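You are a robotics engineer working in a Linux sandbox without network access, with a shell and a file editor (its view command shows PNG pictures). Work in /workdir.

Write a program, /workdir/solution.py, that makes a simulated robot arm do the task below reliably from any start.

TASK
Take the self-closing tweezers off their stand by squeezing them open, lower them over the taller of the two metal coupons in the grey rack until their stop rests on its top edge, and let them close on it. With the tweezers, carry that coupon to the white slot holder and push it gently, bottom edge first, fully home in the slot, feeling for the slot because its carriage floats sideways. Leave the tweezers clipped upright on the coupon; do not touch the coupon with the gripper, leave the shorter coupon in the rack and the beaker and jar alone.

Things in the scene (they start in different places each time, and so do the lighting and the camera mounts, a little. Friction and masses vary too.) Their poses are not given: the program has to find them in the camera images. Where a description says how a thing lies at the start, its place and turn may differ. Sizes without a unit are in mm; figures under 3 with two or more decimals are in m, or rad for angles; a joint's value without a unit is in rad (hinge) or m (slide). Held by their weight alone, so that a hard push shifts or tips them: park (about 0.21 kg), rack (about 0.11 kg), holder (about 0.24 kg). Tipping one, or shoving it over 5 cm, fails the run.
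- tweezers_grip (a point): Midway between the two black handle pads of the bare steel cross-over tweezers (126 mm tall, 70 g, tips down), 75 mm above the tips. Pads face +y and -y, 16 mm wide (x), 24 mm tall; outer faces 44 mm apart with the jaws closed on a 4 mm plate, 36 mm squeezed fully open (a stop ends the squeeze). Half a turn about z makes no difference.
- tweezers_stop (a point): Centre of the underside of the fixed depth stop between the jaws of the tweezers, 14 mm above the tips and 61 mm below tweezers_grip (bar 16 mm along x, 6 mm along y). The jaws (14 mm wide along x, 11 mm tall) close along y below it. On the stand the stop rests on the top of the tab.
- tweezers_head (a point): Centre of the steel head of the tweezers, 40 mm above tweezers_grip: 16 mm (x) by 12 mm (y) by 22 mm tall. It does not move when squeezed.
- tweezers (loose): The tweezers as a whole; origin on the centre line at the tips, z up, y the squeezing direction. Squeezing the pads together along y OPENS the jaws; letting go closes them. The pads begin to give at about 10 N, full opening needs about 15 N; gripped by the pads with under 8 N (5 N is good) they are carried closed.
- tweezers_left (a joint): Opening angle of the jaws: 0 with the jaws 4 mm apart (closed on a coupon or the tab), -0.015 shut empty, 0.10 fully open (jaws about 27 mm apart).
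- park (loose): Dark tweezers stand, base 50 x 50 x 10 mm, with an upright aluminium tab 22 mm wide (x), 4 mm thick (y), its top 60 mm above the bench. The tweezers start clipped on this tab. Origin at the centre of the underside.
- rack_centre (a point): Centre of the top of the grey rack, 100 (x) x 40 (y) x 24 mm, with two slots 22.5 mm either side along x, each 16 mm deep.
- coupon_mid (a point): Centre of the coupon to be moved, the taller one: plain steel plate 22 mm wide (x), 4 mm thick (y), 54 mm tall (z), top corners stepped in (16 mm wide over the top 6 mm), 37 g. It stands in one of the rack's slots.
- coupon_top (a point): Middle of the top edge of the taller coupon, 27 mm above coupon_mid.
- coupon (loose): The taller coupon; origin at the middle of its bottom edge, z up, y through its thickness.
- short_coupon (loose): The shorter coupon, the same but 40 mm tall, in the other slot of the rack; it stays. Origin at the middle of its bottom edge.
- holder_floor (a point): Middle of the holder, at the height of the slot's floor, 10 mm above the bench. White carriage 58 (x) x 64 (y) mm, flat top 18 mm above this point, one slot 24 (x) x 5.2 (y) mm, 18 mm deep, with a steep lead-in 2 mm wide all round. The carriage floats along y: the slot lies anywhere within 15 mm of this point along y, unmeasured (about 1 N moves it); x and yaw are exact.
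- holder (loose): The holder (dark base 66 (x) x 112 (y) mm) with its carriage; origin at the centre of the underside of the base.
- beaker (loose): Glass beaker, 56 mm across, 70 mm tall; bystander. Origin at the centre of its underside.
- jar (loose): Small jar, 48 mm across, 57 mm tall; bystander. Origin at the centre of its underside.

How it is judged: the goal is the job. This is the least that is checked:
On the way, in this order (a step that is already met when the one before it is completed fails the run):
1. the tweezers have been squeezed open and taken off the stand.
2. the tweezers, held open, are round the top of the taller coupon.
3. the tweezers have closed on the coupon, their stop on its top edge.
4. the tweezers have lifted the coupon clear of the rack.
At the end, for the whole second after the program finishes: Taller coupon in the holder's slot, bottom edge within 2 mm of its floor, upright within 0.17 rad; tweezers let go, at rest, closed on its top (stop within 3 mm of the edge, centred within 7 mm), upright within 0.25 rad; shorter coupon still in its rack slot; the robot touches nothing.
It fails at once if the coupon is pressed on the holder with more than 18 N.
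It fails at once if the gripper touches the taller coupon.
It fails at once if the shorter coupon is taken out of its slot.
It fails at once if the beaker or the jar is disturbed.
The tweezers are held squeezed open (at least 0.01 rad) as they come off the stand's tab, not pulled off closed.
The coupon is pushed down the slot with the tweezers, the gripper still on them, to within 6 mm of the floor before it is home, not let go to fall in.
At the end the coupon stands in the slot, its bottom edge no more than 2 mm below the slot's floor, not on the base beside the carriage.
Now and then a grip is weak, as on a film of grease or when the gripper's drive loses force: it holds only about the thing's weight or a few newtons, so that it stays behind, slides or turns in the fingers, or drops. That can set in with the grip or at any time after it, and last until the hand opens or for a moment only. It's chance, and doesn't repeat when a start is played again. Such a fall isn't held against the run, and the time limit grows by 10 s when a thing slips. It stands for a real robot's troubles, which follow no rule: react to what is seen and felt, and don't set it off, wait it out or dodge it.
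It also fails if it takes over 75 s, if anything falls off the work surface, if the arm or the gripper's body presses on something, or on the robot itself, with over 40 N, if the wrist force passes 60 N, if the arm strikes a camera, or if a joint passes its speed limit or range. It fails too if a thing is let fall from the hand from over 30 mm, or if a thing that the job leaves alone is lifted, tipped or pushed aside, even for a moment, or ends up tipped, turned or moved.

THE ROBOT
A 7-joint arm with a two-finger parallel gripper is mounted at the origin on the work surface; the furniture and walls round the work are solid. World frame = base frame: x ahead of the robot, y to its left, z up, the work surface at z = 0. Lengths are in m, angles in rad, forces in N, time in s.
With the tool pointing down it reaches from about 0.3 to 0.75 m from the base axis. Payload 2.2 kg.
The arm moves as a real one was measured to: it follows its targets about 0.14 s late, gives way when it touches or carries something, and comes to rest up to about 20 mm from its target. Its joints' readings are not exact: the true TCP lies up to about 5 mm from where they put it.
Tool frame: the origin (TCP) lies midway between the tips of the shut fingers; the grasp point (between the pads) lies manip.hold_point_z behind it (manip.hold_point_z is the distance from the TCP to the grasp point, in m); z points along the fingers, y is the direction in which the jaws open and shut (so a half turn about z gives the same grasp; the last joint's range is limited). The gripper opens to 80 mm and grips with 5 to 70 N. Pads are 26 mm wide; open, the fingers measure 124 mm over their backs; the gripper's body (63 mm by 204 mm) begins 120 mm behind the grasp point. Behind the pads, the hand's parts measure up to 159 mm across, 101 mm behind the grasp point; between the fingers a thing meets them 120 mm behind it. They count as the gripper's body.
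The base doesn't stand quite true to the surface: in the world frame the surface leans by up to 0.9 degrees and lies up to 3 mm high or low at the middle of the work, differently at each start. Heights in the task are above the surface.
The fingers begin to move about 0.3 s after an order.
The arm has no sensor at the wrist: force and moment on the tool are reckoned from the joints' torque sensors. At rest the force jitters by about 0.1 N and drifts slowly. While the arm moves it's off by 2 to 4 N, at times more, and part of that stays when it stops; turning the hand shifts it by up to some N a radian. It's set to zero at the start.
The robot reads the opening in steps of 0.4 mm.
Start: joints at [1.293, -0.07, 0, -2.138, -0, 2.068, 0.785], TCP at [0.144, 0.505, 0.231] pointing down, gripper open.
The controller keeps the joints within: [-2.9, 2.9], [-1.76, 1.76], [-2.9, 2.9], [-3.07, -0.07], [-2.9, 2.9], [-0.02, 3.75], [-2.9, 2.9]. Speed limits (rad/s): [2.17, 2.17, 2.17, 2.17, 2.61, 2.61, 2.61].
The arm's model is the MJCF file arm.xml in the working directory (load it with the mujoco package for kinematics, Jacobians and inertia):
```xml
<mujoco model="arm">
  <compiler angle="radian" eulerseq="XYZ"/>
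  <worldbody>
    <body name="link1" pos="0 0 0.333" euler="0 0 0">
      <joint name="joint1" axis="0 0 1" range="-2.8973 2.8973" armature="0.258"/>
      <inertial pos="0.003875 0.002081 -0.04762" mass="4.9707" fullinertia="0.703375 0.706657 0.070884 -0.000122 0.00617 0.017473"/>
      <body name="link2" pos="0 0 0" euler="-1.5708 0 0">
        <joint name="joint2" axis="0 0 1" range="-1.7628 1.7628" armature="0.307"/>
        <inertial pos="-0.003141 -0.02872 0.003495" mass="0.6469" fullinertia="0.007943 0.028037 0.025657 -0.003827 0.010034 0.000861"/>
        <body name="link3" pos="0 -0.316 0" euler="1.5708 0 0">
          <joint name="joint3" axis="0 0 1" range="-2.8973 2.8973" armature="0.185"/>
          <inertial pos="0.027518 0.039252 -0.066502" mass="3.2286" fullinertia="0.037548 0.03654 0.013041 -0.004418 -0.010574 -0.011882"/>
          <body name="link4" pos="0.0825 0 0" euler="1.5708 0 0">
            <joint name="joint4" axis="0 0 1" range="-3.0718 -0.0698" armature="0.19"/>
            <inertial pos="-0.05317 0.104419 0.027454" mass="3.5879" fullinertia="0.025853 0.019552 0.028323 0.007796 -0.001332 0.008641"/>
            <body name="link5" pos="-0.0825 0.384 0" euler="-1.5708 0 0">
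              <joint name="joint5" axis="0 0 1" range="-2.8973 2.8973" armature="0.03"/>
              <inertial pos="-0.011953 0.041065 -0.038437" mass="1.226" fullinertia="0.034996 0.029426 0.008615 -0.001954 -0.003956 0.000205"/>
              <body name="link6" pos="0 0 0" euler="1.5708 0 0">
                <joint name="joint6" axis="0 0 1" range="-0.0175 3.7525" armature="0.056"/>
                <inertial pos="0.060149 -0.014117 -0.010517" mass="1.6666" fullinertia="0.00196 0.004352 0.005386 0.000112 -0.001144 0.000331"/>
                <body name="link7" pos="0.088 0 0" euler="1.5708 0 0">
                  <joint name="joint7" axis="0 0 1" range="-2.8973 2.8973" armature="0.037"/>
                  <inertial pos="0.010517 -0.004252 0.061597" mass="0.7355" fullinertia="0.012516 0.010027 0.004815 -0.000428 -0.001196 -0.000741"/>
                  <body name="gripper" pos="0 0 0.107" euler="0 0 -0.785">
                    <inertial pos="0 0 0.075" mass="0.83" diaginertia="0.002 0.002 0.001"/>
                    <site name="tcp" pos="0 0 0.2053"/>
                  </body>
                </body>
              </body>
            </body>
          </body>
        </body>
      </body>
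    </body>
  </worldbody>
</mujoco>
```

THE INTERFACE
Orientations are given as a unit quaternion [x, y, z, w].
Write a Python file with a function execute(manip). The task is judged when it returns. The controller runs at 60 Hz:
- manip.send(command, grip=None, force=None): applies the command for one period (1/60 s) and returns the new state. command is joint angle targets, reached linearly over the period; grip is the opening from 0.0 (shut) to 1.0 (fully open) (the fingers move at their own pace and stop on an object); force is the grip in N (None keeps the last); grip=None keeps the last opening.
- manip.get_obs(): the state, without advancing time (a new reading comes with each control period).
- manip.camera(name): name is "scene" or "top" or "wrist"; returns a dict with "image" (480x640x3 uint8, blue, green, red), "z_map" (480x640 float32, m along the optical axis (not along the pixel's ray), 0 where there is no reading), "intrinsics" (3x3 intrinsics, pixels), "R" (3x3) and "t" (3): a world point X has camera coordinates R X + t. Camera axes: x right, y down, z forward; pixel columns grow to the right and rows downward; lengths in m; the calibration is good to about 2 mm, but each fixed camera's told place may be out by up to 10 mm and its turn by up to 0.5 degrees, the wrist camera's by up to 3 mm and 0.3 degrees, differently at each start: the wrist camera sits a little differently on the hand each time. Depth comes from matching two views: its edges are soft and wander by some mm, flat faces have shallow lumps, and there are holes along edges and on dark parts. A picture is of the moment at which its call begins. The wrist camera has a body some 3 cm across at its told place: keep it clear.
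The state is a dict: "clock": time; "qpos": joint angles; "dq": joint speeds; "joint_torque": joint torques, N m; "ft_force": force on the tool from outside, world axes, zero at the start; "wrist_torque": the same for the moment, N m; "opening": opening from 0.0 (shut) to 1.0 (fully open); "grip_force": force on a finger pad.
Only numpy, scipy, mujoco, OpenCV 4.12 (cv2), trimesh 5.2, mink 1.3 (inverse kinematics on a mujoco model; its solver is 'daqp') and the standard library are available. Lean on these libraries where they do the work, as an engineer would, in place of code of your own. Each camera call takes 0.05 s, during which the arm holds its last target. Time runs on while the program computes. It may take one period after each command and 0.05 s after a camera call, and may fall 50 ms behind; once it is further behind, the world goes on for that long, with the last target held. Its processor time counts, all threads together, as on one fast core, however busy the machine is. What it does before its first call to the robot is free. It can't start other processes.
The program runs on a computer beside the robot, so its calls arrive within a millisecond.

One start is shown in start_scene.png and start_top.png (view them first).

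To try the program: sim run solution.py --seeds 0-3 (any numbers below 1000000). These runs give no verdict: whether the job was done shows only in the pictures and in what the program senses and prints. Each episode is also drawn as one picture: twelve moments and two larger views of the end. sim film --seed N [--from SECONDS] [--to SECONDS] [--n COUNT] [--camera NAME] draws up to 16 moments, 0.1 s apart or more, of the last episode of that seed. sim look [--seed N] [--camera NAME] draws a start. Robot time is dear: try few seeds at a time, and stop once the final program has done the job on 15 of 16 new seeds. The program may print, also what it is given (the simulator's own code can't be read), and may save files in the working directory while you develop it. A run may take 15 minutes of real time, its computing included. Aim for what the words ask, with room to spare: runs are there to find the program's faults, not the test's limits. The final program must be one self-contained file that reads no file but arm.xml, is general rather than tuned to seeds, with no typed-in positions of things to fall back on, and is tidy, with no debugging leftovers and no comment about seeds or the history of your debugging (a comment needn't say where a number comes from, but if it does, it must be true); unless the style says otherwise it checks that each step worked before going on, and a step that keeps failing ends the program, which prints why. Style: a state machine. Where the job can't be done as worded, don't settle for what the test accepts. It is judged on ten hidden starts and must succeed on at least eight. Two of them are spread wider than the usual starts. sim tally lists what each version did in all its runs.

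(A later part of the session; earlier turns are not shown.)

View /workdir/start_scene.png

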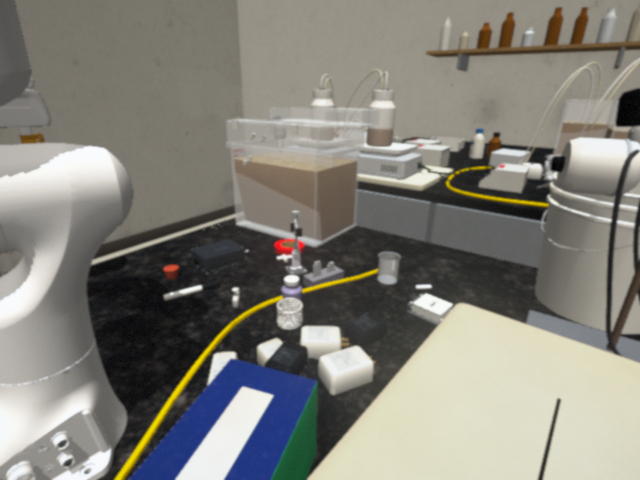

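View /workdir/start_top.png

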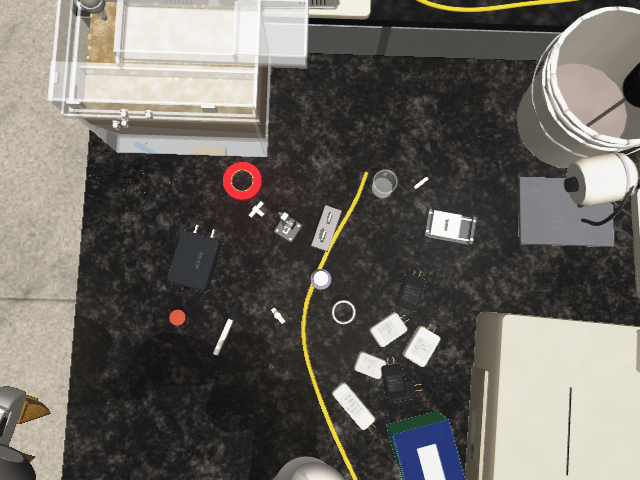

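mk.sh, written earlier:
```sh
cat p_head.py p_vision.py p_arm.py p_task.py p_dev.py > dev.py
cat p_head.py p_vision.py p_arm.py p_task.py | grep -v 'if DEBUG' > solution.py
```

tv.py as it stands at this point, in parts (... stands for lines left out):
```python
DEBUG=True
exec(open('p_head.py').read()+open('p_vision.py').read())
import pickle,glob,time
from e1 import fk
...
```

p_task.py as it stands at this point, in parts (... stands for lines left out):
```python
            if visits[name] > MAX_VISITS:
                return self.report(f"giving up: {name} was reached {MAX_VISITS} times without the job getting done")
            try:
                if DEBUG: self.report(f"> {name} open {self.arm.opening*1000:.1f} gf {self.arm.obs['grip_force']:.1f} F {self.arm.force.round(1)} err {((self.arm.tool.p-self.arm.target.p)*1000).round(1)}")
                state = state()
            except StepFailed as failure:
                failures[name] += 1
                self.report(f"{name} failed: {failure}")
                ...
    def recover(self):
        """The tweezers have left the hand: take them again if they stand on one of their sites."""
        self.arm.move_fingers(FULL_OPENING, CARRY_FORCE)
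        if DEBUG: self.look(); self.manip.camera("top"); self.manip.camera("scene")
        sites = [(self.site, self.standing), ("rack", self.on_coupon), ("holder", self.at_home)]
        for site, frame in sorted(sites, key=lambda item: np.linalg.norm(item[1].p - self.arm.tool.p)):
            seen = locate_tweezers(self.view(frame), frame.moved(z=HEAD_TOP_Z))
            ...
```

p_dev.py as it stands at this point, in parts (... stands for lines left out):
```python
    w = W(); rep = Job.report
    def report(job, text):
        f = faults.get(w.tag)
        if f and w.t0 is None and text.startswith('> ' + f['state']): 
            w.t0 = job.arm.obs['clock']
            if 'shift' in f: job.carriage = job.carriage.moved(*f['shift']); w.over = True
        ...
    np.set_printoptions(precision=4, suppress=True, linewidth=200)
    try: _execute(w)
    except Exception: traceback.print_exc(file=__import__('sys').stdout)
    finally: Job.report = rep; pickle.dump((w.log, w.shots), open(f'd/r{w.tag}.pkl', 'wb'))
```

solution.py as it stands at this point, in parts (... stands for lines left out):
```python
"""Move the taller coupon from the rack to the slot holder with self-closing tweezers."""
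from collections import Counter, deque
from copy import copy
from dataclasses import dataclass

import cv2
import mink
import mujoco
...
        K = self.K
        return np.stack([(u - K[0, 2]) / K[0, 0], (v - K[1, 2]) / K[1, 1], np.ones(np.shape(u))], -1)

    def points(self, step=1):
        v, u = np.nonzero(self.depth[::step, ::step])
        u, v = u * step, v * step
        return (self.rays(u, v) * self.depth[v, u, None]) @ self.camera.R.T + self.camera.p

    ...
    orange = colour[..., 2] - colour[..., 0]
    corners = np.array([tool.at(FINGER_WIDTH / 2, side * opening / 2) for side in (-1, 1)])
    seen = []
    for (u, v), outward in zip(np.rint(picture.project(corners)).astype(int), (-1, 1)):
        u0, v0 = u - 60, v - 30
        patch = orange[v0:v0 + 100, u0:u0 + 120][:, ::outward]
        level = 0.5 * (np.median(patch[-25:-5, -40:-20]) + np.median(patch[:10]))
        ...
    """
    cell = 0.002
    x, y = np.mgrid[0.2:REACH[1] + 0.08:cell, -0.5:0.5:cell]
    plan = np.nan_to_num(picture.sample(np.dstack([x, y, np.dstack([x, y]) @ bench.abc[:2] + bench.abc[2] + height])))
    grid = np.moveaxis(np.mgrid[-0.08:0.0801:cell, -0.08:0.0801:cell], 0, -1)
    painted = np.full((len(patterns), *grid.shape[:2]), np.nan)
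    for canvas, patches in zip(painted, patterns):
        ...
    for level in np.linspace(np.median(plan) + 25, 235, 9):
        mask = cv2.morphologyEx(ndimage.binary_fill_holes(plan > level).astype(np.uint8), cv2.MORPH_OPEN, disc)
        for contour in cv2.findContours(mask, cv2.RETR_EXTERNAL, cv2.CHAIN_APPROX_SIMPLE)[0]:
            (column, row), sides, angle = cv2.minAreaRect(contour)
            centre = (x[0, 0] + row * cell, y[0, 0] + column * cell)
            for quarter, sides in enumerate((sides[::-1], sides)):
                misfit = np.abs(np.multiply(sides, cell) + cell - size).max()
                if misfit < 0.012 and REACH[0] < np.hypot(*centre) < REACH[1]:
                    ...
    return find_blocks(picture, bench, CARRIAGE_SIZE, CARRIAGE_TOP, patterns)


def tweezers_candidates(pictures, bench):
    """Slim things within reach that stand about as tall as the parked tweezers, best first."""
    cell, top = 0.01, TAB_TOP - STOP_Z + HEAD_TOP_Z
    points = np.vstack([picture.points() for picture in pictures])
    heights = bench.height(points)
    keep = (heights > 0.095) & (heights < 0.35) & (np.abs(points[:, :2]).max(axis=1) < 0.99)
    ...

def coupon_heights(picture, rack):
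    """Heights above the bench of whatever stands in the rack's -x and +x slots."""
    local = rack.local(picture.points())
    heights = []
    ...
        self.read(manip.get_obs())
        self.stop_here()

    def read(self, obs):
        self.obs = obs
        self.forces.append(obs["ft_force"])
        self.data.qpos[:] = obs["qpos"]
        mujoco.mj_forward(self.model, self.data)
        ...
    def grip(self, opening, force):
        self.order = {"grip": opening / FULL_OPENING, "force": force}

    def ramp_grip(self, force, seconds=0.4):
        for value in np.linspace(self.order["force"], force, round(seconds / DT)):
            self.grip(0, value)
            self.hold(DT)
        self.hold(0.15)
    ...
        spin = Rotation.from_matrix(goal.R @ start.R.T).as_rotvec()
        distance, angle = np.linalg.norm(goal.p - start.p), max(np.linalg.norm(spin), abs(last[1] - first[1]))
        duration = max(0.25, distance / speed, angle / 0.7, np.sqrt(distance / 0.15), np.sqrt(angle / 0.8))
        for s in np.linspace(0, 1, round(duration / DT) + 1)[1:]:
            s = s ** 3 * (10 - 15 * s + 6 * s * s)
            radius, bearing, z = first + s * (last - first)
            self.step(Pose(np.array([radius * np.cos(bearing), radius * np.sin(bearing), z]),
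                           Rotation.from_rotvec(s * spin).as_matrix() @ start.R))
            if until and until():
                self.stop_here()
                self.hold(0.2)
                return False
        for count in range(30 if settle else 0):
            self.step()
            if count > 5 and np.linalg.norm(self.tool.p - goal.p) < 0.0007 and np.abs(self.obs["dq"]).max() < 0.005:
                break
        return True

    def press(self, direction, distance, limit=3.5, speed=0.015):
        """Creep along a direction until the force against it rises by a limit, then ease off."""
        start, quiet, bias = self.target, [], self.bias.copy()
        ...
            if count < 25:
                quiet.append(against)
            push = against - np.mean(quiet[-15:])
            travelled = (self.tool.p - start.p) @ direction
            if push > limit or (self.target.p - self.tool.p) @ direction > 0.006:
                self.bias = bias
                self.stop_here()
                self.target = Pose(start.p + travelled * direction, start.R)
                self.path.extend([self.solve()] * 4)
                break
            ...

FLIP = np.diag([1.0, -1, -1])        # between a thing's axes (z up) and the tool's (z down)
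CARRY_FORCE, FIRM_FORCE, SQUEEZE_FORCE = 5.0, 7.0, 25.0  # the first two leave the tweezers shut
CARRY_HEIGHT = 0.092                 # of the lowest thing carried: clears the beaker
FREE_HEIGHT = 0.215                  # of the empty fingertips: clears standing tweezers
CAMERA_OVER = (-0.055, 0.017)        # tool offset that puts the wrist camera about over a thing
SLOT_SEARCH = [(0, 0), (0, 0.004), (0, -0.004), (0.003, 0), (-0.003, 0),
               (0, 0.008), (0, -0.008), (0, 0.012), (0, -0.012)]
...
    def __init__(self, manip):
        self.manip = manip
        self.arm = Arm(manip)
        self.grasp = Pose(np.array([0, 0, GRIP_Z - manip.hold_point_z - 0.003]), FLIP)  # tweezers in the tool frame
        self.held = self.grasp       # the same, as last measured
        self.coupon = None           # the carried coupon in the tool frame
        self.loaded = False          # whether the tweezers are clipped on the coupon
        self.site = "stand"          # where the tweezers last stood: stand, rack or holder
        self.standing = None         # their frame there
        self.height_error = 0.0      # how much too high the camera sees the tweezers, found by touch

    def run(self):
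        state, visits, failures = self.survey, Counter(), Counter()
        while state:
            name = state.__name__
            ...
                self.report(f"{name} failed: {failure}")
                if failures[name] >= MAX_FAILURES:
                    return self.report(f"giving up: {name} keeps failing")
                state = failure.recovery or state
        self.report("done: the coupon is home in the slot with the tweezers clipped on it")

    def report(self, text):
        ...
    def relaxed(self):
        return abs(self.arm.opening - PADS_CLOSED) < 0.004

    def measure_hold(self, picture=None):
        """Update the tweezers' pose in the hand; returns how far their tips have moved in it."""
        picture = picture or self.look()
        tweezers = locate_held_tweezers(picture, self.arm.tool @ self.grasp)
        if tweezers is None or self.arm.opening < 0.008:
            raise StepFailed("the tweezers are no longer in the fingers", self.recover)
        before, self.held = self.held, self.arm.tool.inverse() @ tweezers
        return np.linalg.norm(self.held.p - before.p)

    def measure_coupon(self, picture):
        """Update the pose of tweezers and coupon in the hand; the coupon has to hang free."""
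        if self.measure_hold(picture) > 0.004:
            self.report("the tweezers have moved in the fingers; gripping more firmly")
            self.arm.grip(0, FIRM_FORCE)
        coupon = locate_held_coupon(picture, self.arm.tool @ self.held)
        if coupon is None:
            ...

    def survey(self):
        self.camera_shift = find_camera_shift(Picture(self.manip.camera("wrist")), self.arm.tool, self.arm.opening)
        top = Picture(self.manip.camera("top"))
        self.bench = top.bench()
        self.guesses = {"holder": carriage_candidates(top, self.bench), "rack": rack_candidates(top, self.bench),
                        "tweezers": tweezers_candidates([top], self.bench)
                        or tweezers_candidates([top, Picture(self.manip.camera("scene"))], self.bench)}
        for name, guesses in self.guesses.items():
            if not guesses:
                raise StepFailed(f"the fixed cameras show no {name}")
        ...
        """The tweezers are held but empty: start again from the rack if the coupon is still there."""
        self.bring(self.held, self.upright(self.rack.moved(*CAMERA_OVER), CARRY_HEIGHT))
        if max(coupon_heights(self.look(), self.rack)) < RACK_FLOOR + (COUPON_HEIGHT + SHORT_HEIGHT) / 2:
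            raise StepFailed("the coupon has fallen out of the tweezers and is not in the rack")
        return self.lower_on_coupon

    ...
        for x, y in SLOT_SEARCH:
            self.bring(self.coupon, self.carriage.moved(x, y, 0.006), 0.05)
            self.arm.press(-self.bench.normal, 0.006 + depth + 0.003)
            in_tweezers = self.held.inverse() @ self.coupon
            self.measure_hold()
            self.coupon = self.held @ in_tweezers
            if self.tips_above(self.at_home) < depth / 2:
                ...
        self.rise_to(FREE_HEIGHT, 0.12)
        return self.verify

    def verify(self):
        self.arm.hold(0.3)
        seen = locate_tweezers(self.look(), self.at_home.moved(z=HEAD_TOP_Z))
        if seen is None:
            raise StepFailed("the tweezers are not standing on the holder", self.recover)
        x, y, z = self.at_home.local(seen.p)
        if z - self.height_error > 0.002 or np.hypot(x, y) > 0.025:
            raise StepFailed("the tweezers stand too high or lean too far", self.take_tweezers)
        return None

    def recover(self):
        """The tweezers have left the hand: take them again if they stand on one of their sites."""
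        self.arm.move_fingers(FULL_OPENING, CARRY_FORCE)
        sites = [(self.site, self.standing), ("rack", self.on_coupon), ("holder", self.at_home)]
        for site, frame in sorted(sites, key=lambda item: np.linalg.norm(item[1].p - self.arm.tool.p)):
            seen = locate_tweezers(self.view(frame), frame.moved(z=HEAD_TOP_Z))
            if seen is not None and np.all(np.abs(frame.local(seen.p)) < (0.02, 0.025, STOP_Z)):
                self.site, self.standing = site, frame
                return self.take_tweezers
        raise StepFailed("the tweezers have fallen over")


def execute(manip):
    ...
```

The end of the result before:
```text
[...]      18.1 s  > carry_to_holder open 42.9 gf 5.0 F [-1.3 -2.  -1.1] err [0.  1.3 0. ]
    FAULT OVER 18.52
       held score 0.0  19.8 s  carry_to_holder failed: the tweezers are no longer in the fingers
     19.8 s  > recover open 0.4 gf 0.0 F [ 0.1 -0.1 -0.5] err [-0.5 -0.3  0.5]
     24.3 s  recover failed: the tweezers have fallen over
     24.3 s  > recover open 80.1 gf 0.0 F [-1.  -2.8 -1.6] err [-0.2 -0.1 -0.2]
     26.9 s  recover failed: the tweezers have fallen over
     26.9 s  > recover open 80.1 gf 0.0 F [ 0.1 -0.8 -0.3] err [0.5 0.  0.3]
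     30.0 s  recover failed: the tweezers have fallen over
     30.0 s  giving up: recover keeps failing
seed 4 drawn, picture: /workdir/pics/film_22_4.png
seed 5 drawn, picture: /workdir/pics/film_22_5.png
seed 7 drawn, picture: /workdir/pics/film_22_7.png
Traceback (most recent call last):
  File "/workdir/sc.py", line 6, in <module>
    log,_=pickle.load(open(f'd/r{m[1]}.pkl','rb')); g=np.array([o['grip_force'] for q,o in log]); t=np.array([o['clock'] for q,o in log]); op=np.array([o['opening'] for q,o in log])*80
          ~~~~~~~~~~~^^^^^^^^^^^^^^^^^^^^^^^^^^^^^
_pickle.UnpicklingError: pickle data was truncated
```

```bash
cd /workdir; ls -la d/r32086.pkl d/r37130.pkl; du -sh d; df -h . | tail -1; grep -A2 "^seed 7: st" o3.txt | cut -c1-400; tail -8 o3.txt | cut -c1-200
```

View /workdir/pics/film_22_7.png

```text
-rw-r--r-- 1 agent agent 67108864 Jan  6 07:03 d/r32086.pkl
-rw-r--r-- 1 agent agent 56948061 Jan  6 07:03 d/r37130.pkl
583M	d
/dev/vda        252G  3.1G   79G   4% /
seed 7: stopped at 30.02 s: the program stopped with an error, or used up its computing time (30.02 s, 0.09 s of it while the program computed)
  peaks (forces smoothed over 0.04 s; joint_speed as a share of its limit): {'wrist_N': 6.1, 'joint_speed': 0.58}
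  printed:
     26.9 s  recover failed: the tweezers have fallen over
     26.9 s  > recover open 80.1 gf 0.0 F [ 0.1 -0.8 -0.3] err [0.5 0.  0.3]
     30.0 s  recover failed: the tweezers have fallen over
     30.0 s  giving up: recover keeps failing
seed 4 drawn, picture: /workdir/pics/film_22_4.png
seed 5 drawn, picture: /workdir/pics/film_22_5.png
seed 7 drawn, picture: /workdir/pics/film_22_7.png
3 run
```

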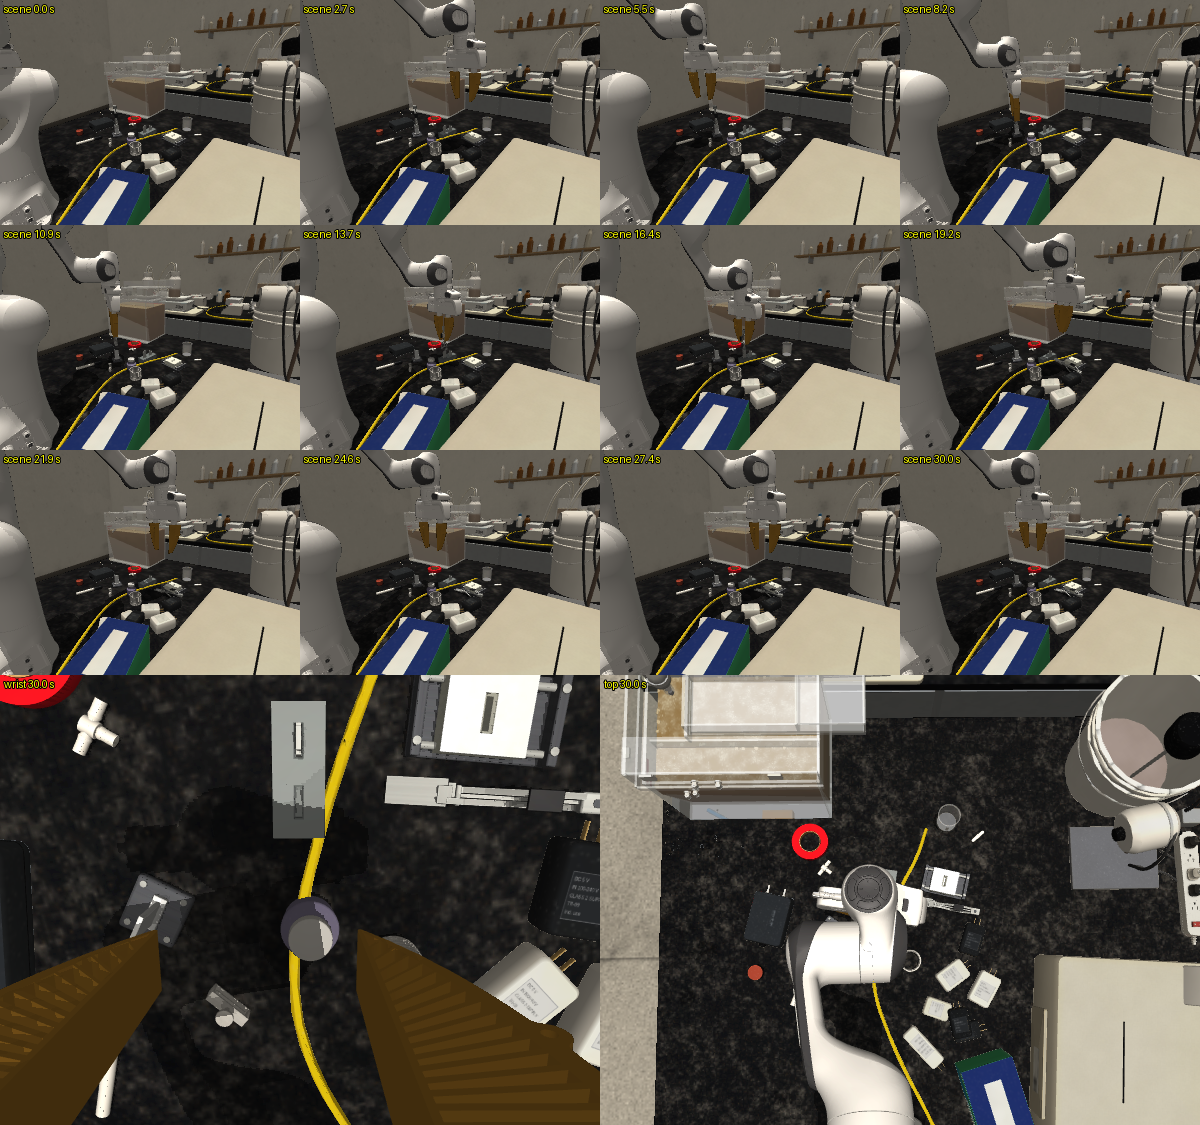

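```bash
cd /workdir; rm faults.json; python - <<'E'
def rep(s,a,b):
    assert s.count(a)==1,(s.count(a),a); return s.replace(a,b)
s=open('p_head.py').read()
s=rep(s,'''"""Move the taller coupon from the rack to the slot holder with self-closing tweezers."""''','''"""Move the taller coupon from the rack to the slot holder with self-closing tweezers.

The top camera gives rough places; the wrist camera, calibrated on the fingertips, gives exact ones
and shows how tweezers and coupon sit in the hand. Every seat is approached by touch. Job is the
state machine that runs the steps, checks each one and recovers from a weak grip.
"""''')
open('p_head.py','w').write(s)
s=open('p_arm.py').read()
s=rep(s,'''        for s in np.linspace(0, 1,''','''        resting_force = self.force
        for s in np.linspace(0, 1,''')
s=rep(s,'''            if until and until():
                self.stop_here()
                self.hold(0.2)
                return False
''','''            blocked = np.linalg.norm(self.force - resting_force) > 13
            if blocked or (until and until()):
                self.stop_here()
                self.hold(0.2)
                if blocked:
                    raise StepFailed("the arm ran into something")
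                return False
''')
s=rep(s,'''                break
        return True
''','''                break
        if np.linalg.norm(self.tool.p - goal.p) > 0.008:
            self.stop_here()
            raise StepFailed("the arm cannot get to its goal")
        return True
''')
s=rep(s,'''    def read(self, obs):
''','''    def read(self, obs):
        """Take in a new state of the robot."""
''')
s=rep(s,'''    def ramp_grip(self, force, seconds=0.4):
''','''    def ramp_grip(self, force, seconds=0.4):
        """Change the closing force gradually, so that the tweezers' jaws do not snap."""
''')
s=rep(s,'''            travelled = (self.tool.p - start.p) @ direction
''','')
s=rep(s,"Pose(start.p + travelled * direction, start.R)","Pose(start.p + ((self.tool.p - start.p) @ direction) * direction, start.R)")
open('p_arm.py','w').write(s)

s=open('p_vision.py').read()
s=rep(s,"def tweezers_candidates(pictures, bench):","def tweezers_candidates(picture, bench):")
s=rep(s,"np.vstack([picture.points() for picture in pictures])","picture.points()")
s=rep(s,'''    plan = np.nan_to_num(picture.sample(np.dstack([x, y, np.dstack([x, y]) @ bench.abc[:2] + bench.abc[2] + height])))
''','''    z = np.dstack([x, y]) @ bench.abc[:2] + bench.abc[2] + height
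    plan = np.nan_to_num(picture.sample(np.dstack([x, y, z])))
''')
s=rep(s,"(column, row), sides, angle =","(column, row), box, angle =")
s=rep(s,"enumerate((sides[::-1], sides))","enumerate((box[::-1], box))")
s=rep(s,'''    def points(self, step=1):
''','''    def points(self, step=1):
        """World points of every step-th pixel that has a depth."""
''')
s=rep(s,'''    seen = []
    for (u, v), outward''','''    seen = []  # each corner is where a finger's inner edge and its front edge cross
    for (u, v), outward''')
open('p_vision.py','w').write(s)

s=open('p_task.py').read()
s=rep(s,"CARRY_HEIGHT = 0.092 ","CARRY_HEIGHT = 0.100 ")
s=rep(s,'''            try:
                if DEBUG: self.report(f"> {name} open {self.arm.opening*1000:.1f} gf {self.arm.obs['grip_force']:.1f} F {self.arm.force.round(1)} err {((self.arm.tool.p-self.arm.target.p)*1000).round(1)}")
''','''            self.report(name)
            try:
''')
s=rep(s,'''                state = failure.recovery or state
        self.report("done: the coupon is home in the slot with the tweezers clipped on it")
''','''                state = failure.recovery or state
''')
a=s.index("    def measure_hold"); b=s.index("    def measure_coupon")
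s=s[:a]+'''    def measure_hold(self, picture=None):
        """Update the tweezers' pose in the hand; returns how far their tips have moved in it."""
        for _ in range(3):
            if self.arm.opening < 0.006:
                raise StepFailed("the tweezers are no longer in the fingers", self.recover)
            tweezers = locate_held_tweezers(picture or self.look(), self.arm.tool @ self.grasp)
            if tweezers:
                before, self.held = self.held, self.arm.tool.inverse() @ tweezers
                return np.linalg.norm(self.held.p - before.p)
            picture = None
            self.arm.hold(0.3)
        raise StepFailed("cannot make out how the tweezers sit in the fingers", self.halt)

'''+s[b:]
s=rep(s,'''        self.guesses = {"holder": carriage_candidates(top, self.bench), "rack": rack_candidates(top, self.bench),
                        "tweezers": tweezers_candidates([top], self.bench)
                        or tweezers_candidates([top, Picture(self.manip.camera("scene"))], self.bench)}
''','''        self.guesses = {"holder": carriage_candidates(top, self.bench),
                        "rack": rack_candidates(top, self.bench),
                        "tweezers": tweezers_candidates(top, self.bench) + tweezers_candidates(scene, self.bench)}
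''')
s=rep(s,'''        top = Picture(self.manip.camera("top"))
''','''        top, scene = Picture(self.manip.camera("top")), Picture(self.manip.camera("scene"))
''')
a=s.index("    def verify"); b=s.index("    def recover")
s=s[:a]+'''    def verify(self):
        """Two pictures must show the tweezers at rest, upright, at the height that means home."""
        heads = []
        for _ in range(2):
            self.arm.hold(0.4)
            seen = locate_tweezers(self.look(), self.at_home.moved(z=HEAD_TOP_Z))
            if seen is None:
                raise StepFailed("the tweezers are not standing on the holder", self.recover)
            heads.append(self.at_home.local(seen.p))
        if np.linalg.norm(heads[1] - heads[0]) > 0.002:
            raise StepFailed("the tweezers are still rocking")
        x, y, z = heads[1] - (0, 0, self.height_error)
        lean = np.hypot(x, y) / (HEAD_TOP_Z - STOP_Z + COUPON_HEIGHT)
        if z > 0.0015 or lean > 0.15:
            raise StepFailed("the tweezers stand too high or lean too far", self.take_tweezers)
        self.report(f"done: the tweezers stand on the coupon in the slot, {z * 1000:+.1f} mm from the height "
                    f"for home, leaning {lean:.2f} rad")

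    # ---- when the tweezers are lost

'''+s[b:]
s=rep(s,'''        if DEBUG: self.look(); self.manip.camera("top"); self.manip.camera("scene")
''','')
s=rep(s,'''        raise StepFailed("the tweezers have fallen over")
''','''        raise StepFailed("the tweezers have fallen over and cannot be taken by their pads from above", self.halt)

    def halt(self):
        self.report("giving up: the job cannot be carried on from here")
''')
s=rep(s,'''and is not in the rack")''','''and is not in the rack", self.halt)''')
s=rep(s,'''            in_tweezers = self.held.inverse() @ self.coupon
''','''            in_tweezers = self.held.inverse() @ self.coupon
''')
s=rep(s,'''        self.standing = None         # their frame there
''','''        self.standing = None         # their frame there
        self.rack = self.carriage = None  # frames of their top faces
        self.slot_x = None           # where along the rack the taller coupon stands
        self.bench = self.guesses = self.camera_shift = None
''')
s=rep(s,'''        self.grasp = Pose(np.array([0, 0, GRIP_Z - manip.hold_point_z - 0.003]), FLIP)  # tweezers in the tool frame
        self.held = self.grasp       # the same, as last measured
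''','''        self.grasp = Pose(np.array([0, 0, GRIP_Z - manip.hold_point_z - GRIP_DEPTH]), FLIP)
        self.held = self.grasp       # the tweezers in the tool frame: as planned (grasp) and as last measured
''')
s=rep(s,"CAMERA_OVER = ","GRIP_DEPTH = 0.003                   # the grasp point lies this far below the middle of the pads\nCAMERA_OVER = ")
open('p_task.py','w').write(s)
s=open('p_dev.py').read().replace("text.startswith('> ' + f['state'])","text == f['state']").replace("(w.log, w.shots)","(w.log, w.shots[:6] + w.shots[6:][-20:])")
open('p_dev.py','w').write(s)
E
sh mk.sh; awk 'length>120' solution.py; grep -n DEBUG solution.py; sed -n '/the job$/,$p' solution.py; sim run solution.py --seeds 100-103
```

```text
        self.reach.set_target(mink.SE3.from_rotation_and_translation(mink.SO3.from_matrix(self.target.R), self.target.p))
# ---------------------------------------------------------------------------- the job

FLIP = np.diag([1.0, -1, -1])        # between a thing's axes (z up) and the tool's (z down)
CARRY_FORCE, FIRM_FORCE, SQUEEZE_FORCE = 5.0, 7.0, 25.0  # the first two leave the tweezers shut
CARRY_HEIGHT = 0.100                 # of the lowest thing carried: clears the beaker
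FREE_HEIGHT = 0.215                  # of the empty fingertips: clears standing tweezers
GRIP_DEPTH = 0.003                   # the grasp point lies this far below the middle of the pads
CAMERA_OVER = (-0.055, 0.017)        # tool offset that puts the wrist camera about over a thing
SLOT_SEARCH = [(0, 0), (0, 0.004), (0, -0.004), (0.003, 0), (-0.003, 0),
               (0, 0.008), (0, -0.008), (0, 0.012), (0, -0.012)]
MAX_FAILURES, MAX_VISITS = 3, 8


class Job:
    """State machine: each state is a method that does one step, checks it and returns the next state."""

    def __init__(self, manip):
        self.manip = manip
        self.arm = Arm(manip)
        self.grasp = Pose(np.array([0, 0, GRIP_Z - manip.hold_point_z - GRIP_DEPTH]), FLIP)
        self.held = self.grasp       # the tweezers in the tool frame: as planned (grasp) and as last measured
        self.coupon = None           # the carried coupon in the tool frame
        self.loaded = False          # whether the tweezers are clipped on the coupon
        self.site = "stand"          # where the tweezers last stood: stand, rack or holder
        self.standing = None         # their frame there
        self.rack = self.carriage = None  # frames of their top faces
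        self.slot_x = None           # where along the rack the taller coupon stands
        self.bench = self.guesses = self.camera_shift = None
        self.height_error = 0.0      # how much too high the camera sees the tweezers, found by touch

    def run(self):
        state, visits, failures = self.survey, Counter(), Counter()
        while state:
            name = state.__name__
            visits[name] += 1
            if visits[name] > MAX_VISITS:
                return self.report(f"giving up: {name} was reached {MAX_VISITS} times without the job getting done")
            self.report(name)
            try:
                state = state()
            except StepFailed as failure:
                failures[name] += 1
                self.report(f"{name} failed: {failure}")
                if failures[name] >= MAX_FAILURES:
                    return self.report(f"giving up: {name} keeps failing")
                state = failure.recovery or state

    def report(self, text):
        print(f"{self.arm.obs['clock']:5.1f} s  {text}")

    # ---- helpers

    def look(self):
        return Picture(self.manip.camera("wrist"), self.camera_shift).without_fingers()

    def upright(self, frame, height):
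        """The frame above another, at a height over the bench."""
        return frame.moved(z=height - self.bench.height(frame.p))

    def rise_to(self, height, speed=0.15):
        """Bring the fingertips straight up to at least a height."""
        tool = self.arm.target
        rise = height - self.bench.height(tool.p)
        if rise > 0.002:
            self.arm.move(Pose(tool.p + rise * self.bench.normal, tool.R), speed, settle=False)

    def view(self, frame, height=FREE_HEIGHT):
        """Picture of a thing from straight above, taken with the empty hand."""
        self.rise_to(FREE_HEIGHT)
        over = self.upright(frame.moved(*CAMERA_OVER), height)
        self.arm.move(Pose(over.p, over.R @ FLIP), 0.32)
        return self.look()

    def bring(self, inner, frame, speed=0.2, **options):
        """Move so that a frame that is fixed in the tool comes to a frame in the world."""
        return self.arm.move(frame @ inner.inverse(), speed, **options)

    def squeezed(self):
        return abs(self.arm.opening - PADS_SQUEEZED) < 0.004

    def relaxed(self):
        return abs(self.arm.opening - PADS_CLOSED) < 0.004

    def measure_hold(self, picture=None):
        """Update the tweezers' pose in the hand; returns how far their tips have moved in it."""
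        for _ in range(3):
            if self.arm.opening < 0.006:
                raise StepFailed("the tweezers are no longer in the fingers", self.recover)
            tweezers = locate_held_tweezers(picture or self.look(), self.arm.tool @ self.grasp)
            if tweezers:
                before, self.held = self.held, self.arm.tool.inverse() @ tweezers
                return np.linalg.norm(self.held.p - before.p)
            picture = None
            self.arm.hold(0.3)
        raise StepFailed("cannot make out how the tweezers sit in the fingers", self.halt)

    def measure_coupon(self, picture):
        """Update the pose of tweezers and coupon in the hand; the coupon has to hang free."""
        if self.measure_hold(picture) > 0.004:
            self.report("the tweezers have moved in the fingers; gripping more firmly")
            self.arm.grip(0, FIRM_FORCE)
        coupon = locate_held_coupon(picture, self.arm.tool @ self.held)
        if coupon is None:
            raise StepFailed("there is no coupon in the tweezers", self.look_for_coupon)
        self.coupon = self.arm.tool.inverse() @ coupon

    def tips_above(self, frame):
        return frame.local((self.arm.tool @ self.held).p)[2] - self.height_error

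    @property
    def on_coupon(self):
        """Frame of the tweezers when they are clipped on the coupon in the rack."""
        return self.rack.moved(self.slot_x, 0, RACK_FLOOR - RACK_TOP + COUPON_HEIGHT - STOP_Z)

    @property
    def at_home(self):
        """Frame of the tweezers when the coupon is home."""
        return self.carriage.moved(z=SLOT_FLOOR - CARRIAGE_TOP + COUPON_HEIGHT - STOP_Z)

    # ---- finding things

    def survey(self):
        self.camera_shift = find_camera_shift(Picture(self.manip.camera("wrist")), self.arm.tool, self.arm.opening)
        top, scene = Picture(self.manip.camera("top")), Picture(self.manip.camera("scene"))
        self.bench = top.bench()
        self.guesses = {"holder": carriage_candidates(top, self.bench),
                        "rack": rack_candidates(top, self.bench),
                        "tweezers": tweezers_candidates(top, self.bench) + tweezers_candidates(scene, self.bench)}
        for name, guesses in self.guesses.items():
            if not guesses:
                raise StepFailed(f"the fixed cameras show no {name}")
        return self.find_holder

    def next_guess(self, name):
        """The rough places of a thing are tried in turn, best first."""
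        guesses = self.guesses[name]
        guesses.append(guesses.pop(0))
        return guesses[-1]

    def find_holder(self):
        guess = self.next_guess("holder")
        self.carriage = locate_block(self.view(guess), guess, CARRIAGE_SIZE, CARRIAGE_TOP)
        if self.carriage is None:
            raise StepFailed("no carriage where the top camera suggested one")
        return self.find_rack

    def find_rack(self):
        guess = self.next_guess("rack")
        picture = self.view(guess)
        self.bench = picture.bench()
        self.rack = locate_block(picture, guess, RACK_SIZE, RACK_TOP)
        if self.rack is None:
            raise StepFailed("no rack where the top camera suggested one")
        heights = coupon_heights(picture, self.rack)
        if np.ptp(heights) < (COUPON_HEIGHT - SHORT_HEIGHT) / 3:
            raise StepFailed("cannot tell which coupon is the taller")
        self.slot_x = (-RACK_SLOT_X, RACK_SLOT_X)[np.argmax(heights)]
        return self.find_tweezers

    def find_tweezers(self):
        guess = self.next_guess("tweezers")
        picture = self.view(guess)
        seen = locate_tweezers(picture, guess)
        if seen is None:
            raise StepFailed("no tweezers where the fixed cameras suggested them")
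        self.standing = square_to_stand(picture, seen)
        return self.take_tweezers

    # ---- the tweezers

    def take_tweezers(self):
        """Grip the standing tweezers lightly by their pads."""
        head = self.standing.moved(z=HEAD_TOP_Z)
        self.arm.move(Pose(head.at(z=0.02), head.R @ FLIP), 0.2)
        seen = locate_tweezers(self.look(), head)
        if seen is None:
            raise StepFailed("the tweezers are not standing where they should", self.recover)
        x, y, z = self.standing.local(seen.p)
        if self.site != "stand":  # the coupon may lean along y in its slot; the fingers will set it straight
            y = 0
        seen = self.standing.moved(x, y, z)
        self.bring(self.grasp, seen.moved(z=0.07), 0.1, settle=False)
        self.bring(self.grasp, seen, 0.1)
        self.arm.move_fingers(0, CARRY_FORCE)
        if not self.relaxed():
            raise StepFailed("the fingers did not close on the pads", self.regrip)
        self.measure_hold()
        self.standing = seen
        return {"stand": self.unclip, "rack": self.check_seat, "holder": self.push_home}[self.site]

    def regrip(self):
        """Let go of the standing tweezers, to take them afresh."""
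        self.arm.move_fingers(FULL_OPENING, CARRY_FORCE)
        self.rise_to(self.bench.height(self.standing.at(z=HEAD_TOP_Z + 0.02)))
        return self.take_tweezers

    def squeeze(self, recovery):
        self.arm.ramp_grip(SQUEEZE_FORCE)
        if not self.squeezed():
            raise StepFailed("the grip does not squeeze the tweezers open", recovery)

    def squeeze_if_shut(self):
        if not self.squeezed():
            self.squeeze(self.renew_grip)

    def lift_off(self, holding, height):
        """Lift the tweezers off their site, testing the grip while they can still settle back on it."""
        self.measure_hold()
        start = self.arm.target
        sound = self.arm.move(Pose(start.p + 0.008 * self.bench.normal, start.R), 0.02, until=lambda: not holding())
        if sound and self.measure_hold() < 0.003:
            end = self.upright(self.arm.tool @ self.held, height)
            if self.bring(self.held, end, 0.08, settle=False, until=lambda: not holding()):
                return
        raise StepFailed("the grip gave way in lifting", self.put_back)

    def put_back(self):
        """Settle the tweezers on the site below them, so that the fingers can let go."""
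        self.measure_hold()
        gap = self.tips_above(self.standing)
        if not self.loaded and not self.squeezed() and gap > STOP_Z - 0.001:
            return self.renew_grip  # they have shut above the site and cannot go on to it
        if gap > 0.02:
            self.bring(self.held, self.standing.moved(z=0.02), 0.05)
        self.arm.press(-self.bench.normal, min(gap, 0.02) + 0.003, limit=6)
        self.arm.ramp_grip(CARRY_FORCE)
        return self.regrip

    def unclip(self):
        self.squeeze(self.regrip)
        self.lift_off(self.squeezed, CARRY_HEIGHT)
        return self.carry_to_rack

    def renew_grip(self):
        """Stand the shut tweezers on the carriage's flat top, caged by the fingers, and grip again."""
        self.arm.ramp_grip(CARRY_FORCE)
        self.measure_hold()
        rest = self.carriage.moved(y=CARRIAGE_SIZE[1] / 4)
        self.bring(self.held, self.upright(self.arm.tool @ self.held, CARRY_HEIGHT), 0.08, settle=False)
        self.bring(self.held, self.upright(rest, CARRY_HEIGHT))
        self.bring(self.held, rest.moved(z=0.025), 0.08)
        self.measure_hold()
        self.bring(self.held, rest.moved(z=0.005), 0.05)
        self.arm.press(-self.bench.normal, 0.008, limit=2.5)
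        self.arm.move_fingers(PADS_CLOSED + 0.008, CARRY_FORCE)
        self.measure_hold()
        self.arm.move(self.arm.tool @ self.held @ self.grasp.inverse(), 0.05)
        self.arm.move_fingers(0, CARRY_FORCE)
        self.measure_hold()
        self.bring(self.held, rest.moved(z=0.005), 0.02)
        self.squeeze(self.renew_grip)
        self.bring(self.held, self.upright(rest, CARRY_HEIGHT), 0.08, settle=False)
        return self.carry_to_rack

    # ---- the coupon

    def carry_to_rack(self):
        self.bring(self.held, self.upright(self.arm.tool @ self.held, CARRY_HEIGHT), 0.08, settle=False)
        self.bring(self.held, self.upright(self.rack.moved(*CAMERA_OVER), CARRY_HEIGHT))
        picture = self.look()
        self.measure_hold(picture)
        self.rack = refine_block(picture, self.rack, RACK_SIZE, RACK_TOP)
        return self.lower_on_coupon

    def lower_on_coupon(self):
        self.loaded = False
        self.squeeze_if_shut()
        self.bring(self.held, self.upright(self.on_coupon, CARRY_HEIGHT), 0.1, settle=False)
        self.bring(self.held, self.on_coupon.moved(z=STOP_Z + 0.008), 0.08)
        self.measure_hold()
        self.squeeze_if_shut()
        self.site, self.standing = "rack", self.on_coupon
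        if not self.bring(self.held, self.on_coupon.moved(z=0.008), 0.04, until=lambda: not self.squeezed()):
            raise StepFailed("the tweezers shut on the way down", self.put_back)
        self.arm.press(-self.bench.normal, 0.012)
        if not self.squeezed():
            raise StepFailed("the tweezers shut on the way down", self.put_back)
        self.measure_hold()
        gap = self.tips_above(self.on_coupon)
        if abs(gap) > 0.0025:
            raise StepFailed(f"the stop came to rest {gap * 1000:.1f} mm from the coupon's top", self.carry_to_rack)
        self.height_error += gap
        return self.clip_on

    def clip_on(self):
        self.arm.ramp_grip(CARRY_FORCE, 0.6)
        if not self.relaxed():
            raise StepFailed("the tweezers did not close", self.regrip)
        return self.check_seat

    def check_seat(self):
        """The shut tweezers' stop has to be on the coupon's top edge."""
        self.measure_hold()
        if self.tips_above(self.on_coupon) > 0.002:
            self.squeeze(self.regrip)
            self.arm.press(-self.bench.normal, STOP_Z)
            raise StepFailed("the stop was not on the coupon's top", self.clip_on)
        self.loaded = True
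        return self.lift_coupon

    def lift_coupon(self):
        self.lift_off(self.relaxed, CARRY_HEIGHT + COUPON_HEIGHT - STOP_Z)
        self.arm.hold(0.1)
        self.measure_coupon(self.look())
        return self.carry_to_holder

    def look_for_coupon(self):
        """The tweezers are held but empty: start again from the rack if the coupon is still there."""
        self.bring(self.held, self.upright(self.rack.moved(*CAMERA_OVER), CARRY_HEIGHT))
        if max(coupon_heights(self.look(), self.rack)) < RACK_FLOOR + (COUPON_HEIGHT + SHORT_HEIGHT) / 2:
            raise StepFailed("the coupon has fallen out of the tweezers and is not in the rack", self.halt)
        return self.lower_on_coupon

    def carry_to_holder(self):
        self.bring(self.coupon, self.upright(self.arm.tool @ self.coupon, CARRY_HEIGHT), 0.08, settle=False)
        self.bring(self.coupon, self.upright(self.carriage.moved(*CAMERA_OVER), CARRY_HEIGHT))
        picture = self.look()
        self.measure_coupon(picture)
        self.carriage = refine_block(picture, self.carriage, CARRIAGE_SIZE, CARRIAGE_TOP)
        self.bring(self.coupon, self.upright(self.carriage, CARRY_HEIGHT), 0.1, settle=False)
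        self.bring(self.coupon, self.carriage.moved(z=0.025), 0.08)
        picture = self.look()
        self.measure_coupon(picture)
        self.carriage = refine_block(picture, self.carriage, CARRIAGE_SIZE, CARRIAGE_TOP)
        return self.feel_for_slot

    def feel_for_slot(self):
        """Lower the coupon gently where the slot was seen, then either side, until it goes in."""
        depth = CARRIAGE_TOP - SLOT_FLOOR
        for x, y in SLOT_SEARCH:
            self.bring(self.coupon, self.carriage.moved(x, y, 0.006), 0.05)
            self.arm.press(-self.bench.normal, 0.006 + depth + 0.003)
            in_tweezers = self.held.inverse() @ self.coupon
            self.measure_hold()
            self.coupon = self.held @ in_tweezers
            if self.tips_above(self.at_home) < depth / 2:
                self.site, self.standing = "holder", self.at_home.moved(x, y)
                return self.push_home
            self.bring(self.coupon, self.carriage.moved(x, y, 0.006), 0.05, settle=False)
        raise StepFailed("the coupon does not find the slot", self.carry_to_holder)

    def push_home(self):
        gap = self.tips_above(self.at_home)
        if gap > 0.001:
            self.arm.press(-self.bench.normal, gap + 0.003, limit=6)
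            self.measure_hold()
            gap = self.tips_above(self.at_home)
        if gap > 0.0015:
            raise StepFailed(f"the coupon sticks {gap * 1000:.1f} mm above the slot's floor", self.regrip)
        return self.let_go

    def let_go(self):
        self.arm.move_fingers(FULL_OPENING, CARRY_FORCE)
        if self.arm.opening < FULL_OPENING - 0.01:
            raise StepFailed("the fingers did not open")
        self.rise_to(FREE_HEIGHT, 0.12)
        return self.verify

    def verify(self):
        """Two pictures must show the tweezers at rest, upright, at the height that means home."""
        heads = []
        for _ in range(2):
            self.arm.hold(0.4)
            seen = locate_tweezers(self.look(), self.at_home.moved(z=HEAD_TOP_Z))
            if seen is None:
                raise StepFailed("the tweezers are not standing on the holder", self.recover)
            heads.append(self.at_home.local(seen.p))
        if np.linalg.norm(heads[1] - heads[0]) > 0.002:
            raise StepFailed("the tweezers are still rocking")
        x, y, z = heads[1] - (0, 0, self.height_error)
        lean = np.hypot(x, y) / (HEAD_TOP_Z - STOP_Z + COUPON_HEIGHT)
        if z > 0.0015 or lean > 0.15:
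            raise StepFailed("the tweezers stand too high or lean too far", self.take_tweezers)
        self.report(f"done: the tweezers stand on the coupon in the slot, {z * 1000:+.1f} mm from the height "
                    f"for home, leaning {lean:.2f} rad")

    # ---- when the tweezers are lost

    def recover(self):
        """The tweezers have left the hand: take them again if they stand on one of their sites."""
        self.arm.move_fingers(FULL_OPENING, CARRY_FORCE)
        sites = [(self.site, self.standing), ("rack", self.on_coupon), ("holder", self.at_home)]
        for site, frame in sorted(sites, key=lambda item: np.linalg.norm(item[1].p - self.arm.tool.p)):
            seen = locate_tweezers(self.view(frame), frame.moved(z=HEAD_TOP_Z))
            if seen is not None and np.all(np.abs(frame.local(seen.p)) < (0.02, 0.025, STOP_Z)):
                self.site, self.standing = site, frame
                return self.take_tweezers
        raise StepFailed("the tweezers have fallen over and cannot be taken by their pads from above", self.halt)

    def halt(self):
        self.report("giving up: the job cannot be carried on from here")


def execute(manip):
    Job(manip).run()
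seed 100: ran (29.42 s, 0.12 s of it while the program computed)
  peaks (forces smoothed over 0.04 s; joint_speed as a share of its limit): {'wrist_N': 4.86, 'joint_speed': 0.55}
  printed:
      0.0 s  survey
      0.0 s  find_holder
      3.5 s  find_rack
      4.9 s  find_tweezers
      6.8 s  take_tweezers
      9.8 s  unclip
     12.0 s  carry_to_rack
     14.0 s  lower_on_coupon
     16.6 s  clip_on
     17.4 s  check_seat
     17.4 s  lift_coupon
     19.6 s  carry_to_holder
     22.7 s  feel_for_slot
     25.3 s  push_home
     25.3 s  let_go
     27.2 s  verify
     28.1 s  done: the tweezers stand on the coupon in the slot, -0.8 mm from the height for home, leaning 0.03 rad
seed 101: ran (28.52 s, 0.1 s of it while the program computed)
  peaks (forces smoothed over 0.04 s; joint_speed as a share of its limit): {'wrist_N': 5.23, 'joint_speed': 0.56}
  printed:
      0.0 s  survey
      0.0 s  find_holder
      3.0 s  find_rack
      4.1 s  find_tweezers
      5.3 s  take_tweezers
      8.6 s  unclip
     10.8 s  carry_to_rack
     12.5 s  lower_on_coupon
     15.6 s  clip_on
     16.4 s  check_seat
     16.4 s  lift_coupon
     18.6 s  carry_to_holder
     21.7 s  feel_for_slot
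     24.3 s  push_home
     24.3 s  let_go
     26.3 s  verify
     27.2 s  done: the tweezers stand on the coupon in the slot, +0.7 mm from the height for home, leaning 0.01 rad
seed 102: ran (28.93 s, 0.08 s of it while the program computed)
  peaks (forces smoothed over 0.04 s; joint_speed as a share of its limit): {'wrist_N': 8.6, 'joint_speed': 0.54}
  printed:
      0.0 s  survey
      0.0 s  find_holder
      2.6 s  find_rack
      4.2 s  find_tweezers
      5.8 s  take_tweezers
      8.8 s  unclip
     11.0 s  carry_to_rack
     12.3 s  lower_on_coupon
     15.3 s  clip_on
     16.1 s  check_seat
     16.1 s  lift_coupon
     18.4 s  carry_to_holder
     22.1 s  feel_for_slot
     24.8 s  push_home
     24.8 s  let_go
     26.7 s  verify
     27.6 s  done: the tweezers stand on the coupon in the slot, -0.2 mm from the height for home, leaning 0.09 rad
seed 103: ran (27.67 s, 0.11 s of it while the program computed)
  peaks (forces smoothed over 0.04 s; joint_speed as a share of its limit): {'wrist_N': 5.86, 'joint_speed': 0.55}
  printed:
      0.0 s  survey
      0.0 s  find_holder
      2.9 s  find_rack
      4.4 s  find_tweezers
      5.4 s  take_tweezers
      8.8 s  unclip
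     11.0 s  carry_to_rack
     12.7 s  lower_on_coupon
     15.3 s  clip_on
     16.1 s  check_seat
     16.1 s  lift_coupon
     18.3 s  carry_to_holder
     20.9 s  feel_for_slot
     23.5 s  push_home
     23.5 s  let_go
     25.5 s  verify
     26.3 s  done: the tweezers stand on the coupon in the slot, -1.2 mm from the height for home, leaning 0.09 rad
seed 100 drawn, picture: /workdir/pics/film_26_100.png
seed 101 drawn, picture: /workdir/pics/film_26_101.png
seed 102 drawn, picture: /workdir/pics/film_26_102.png
seed 103 drawn, picture: /workdir/pics/film_26_103.png
4 run
```

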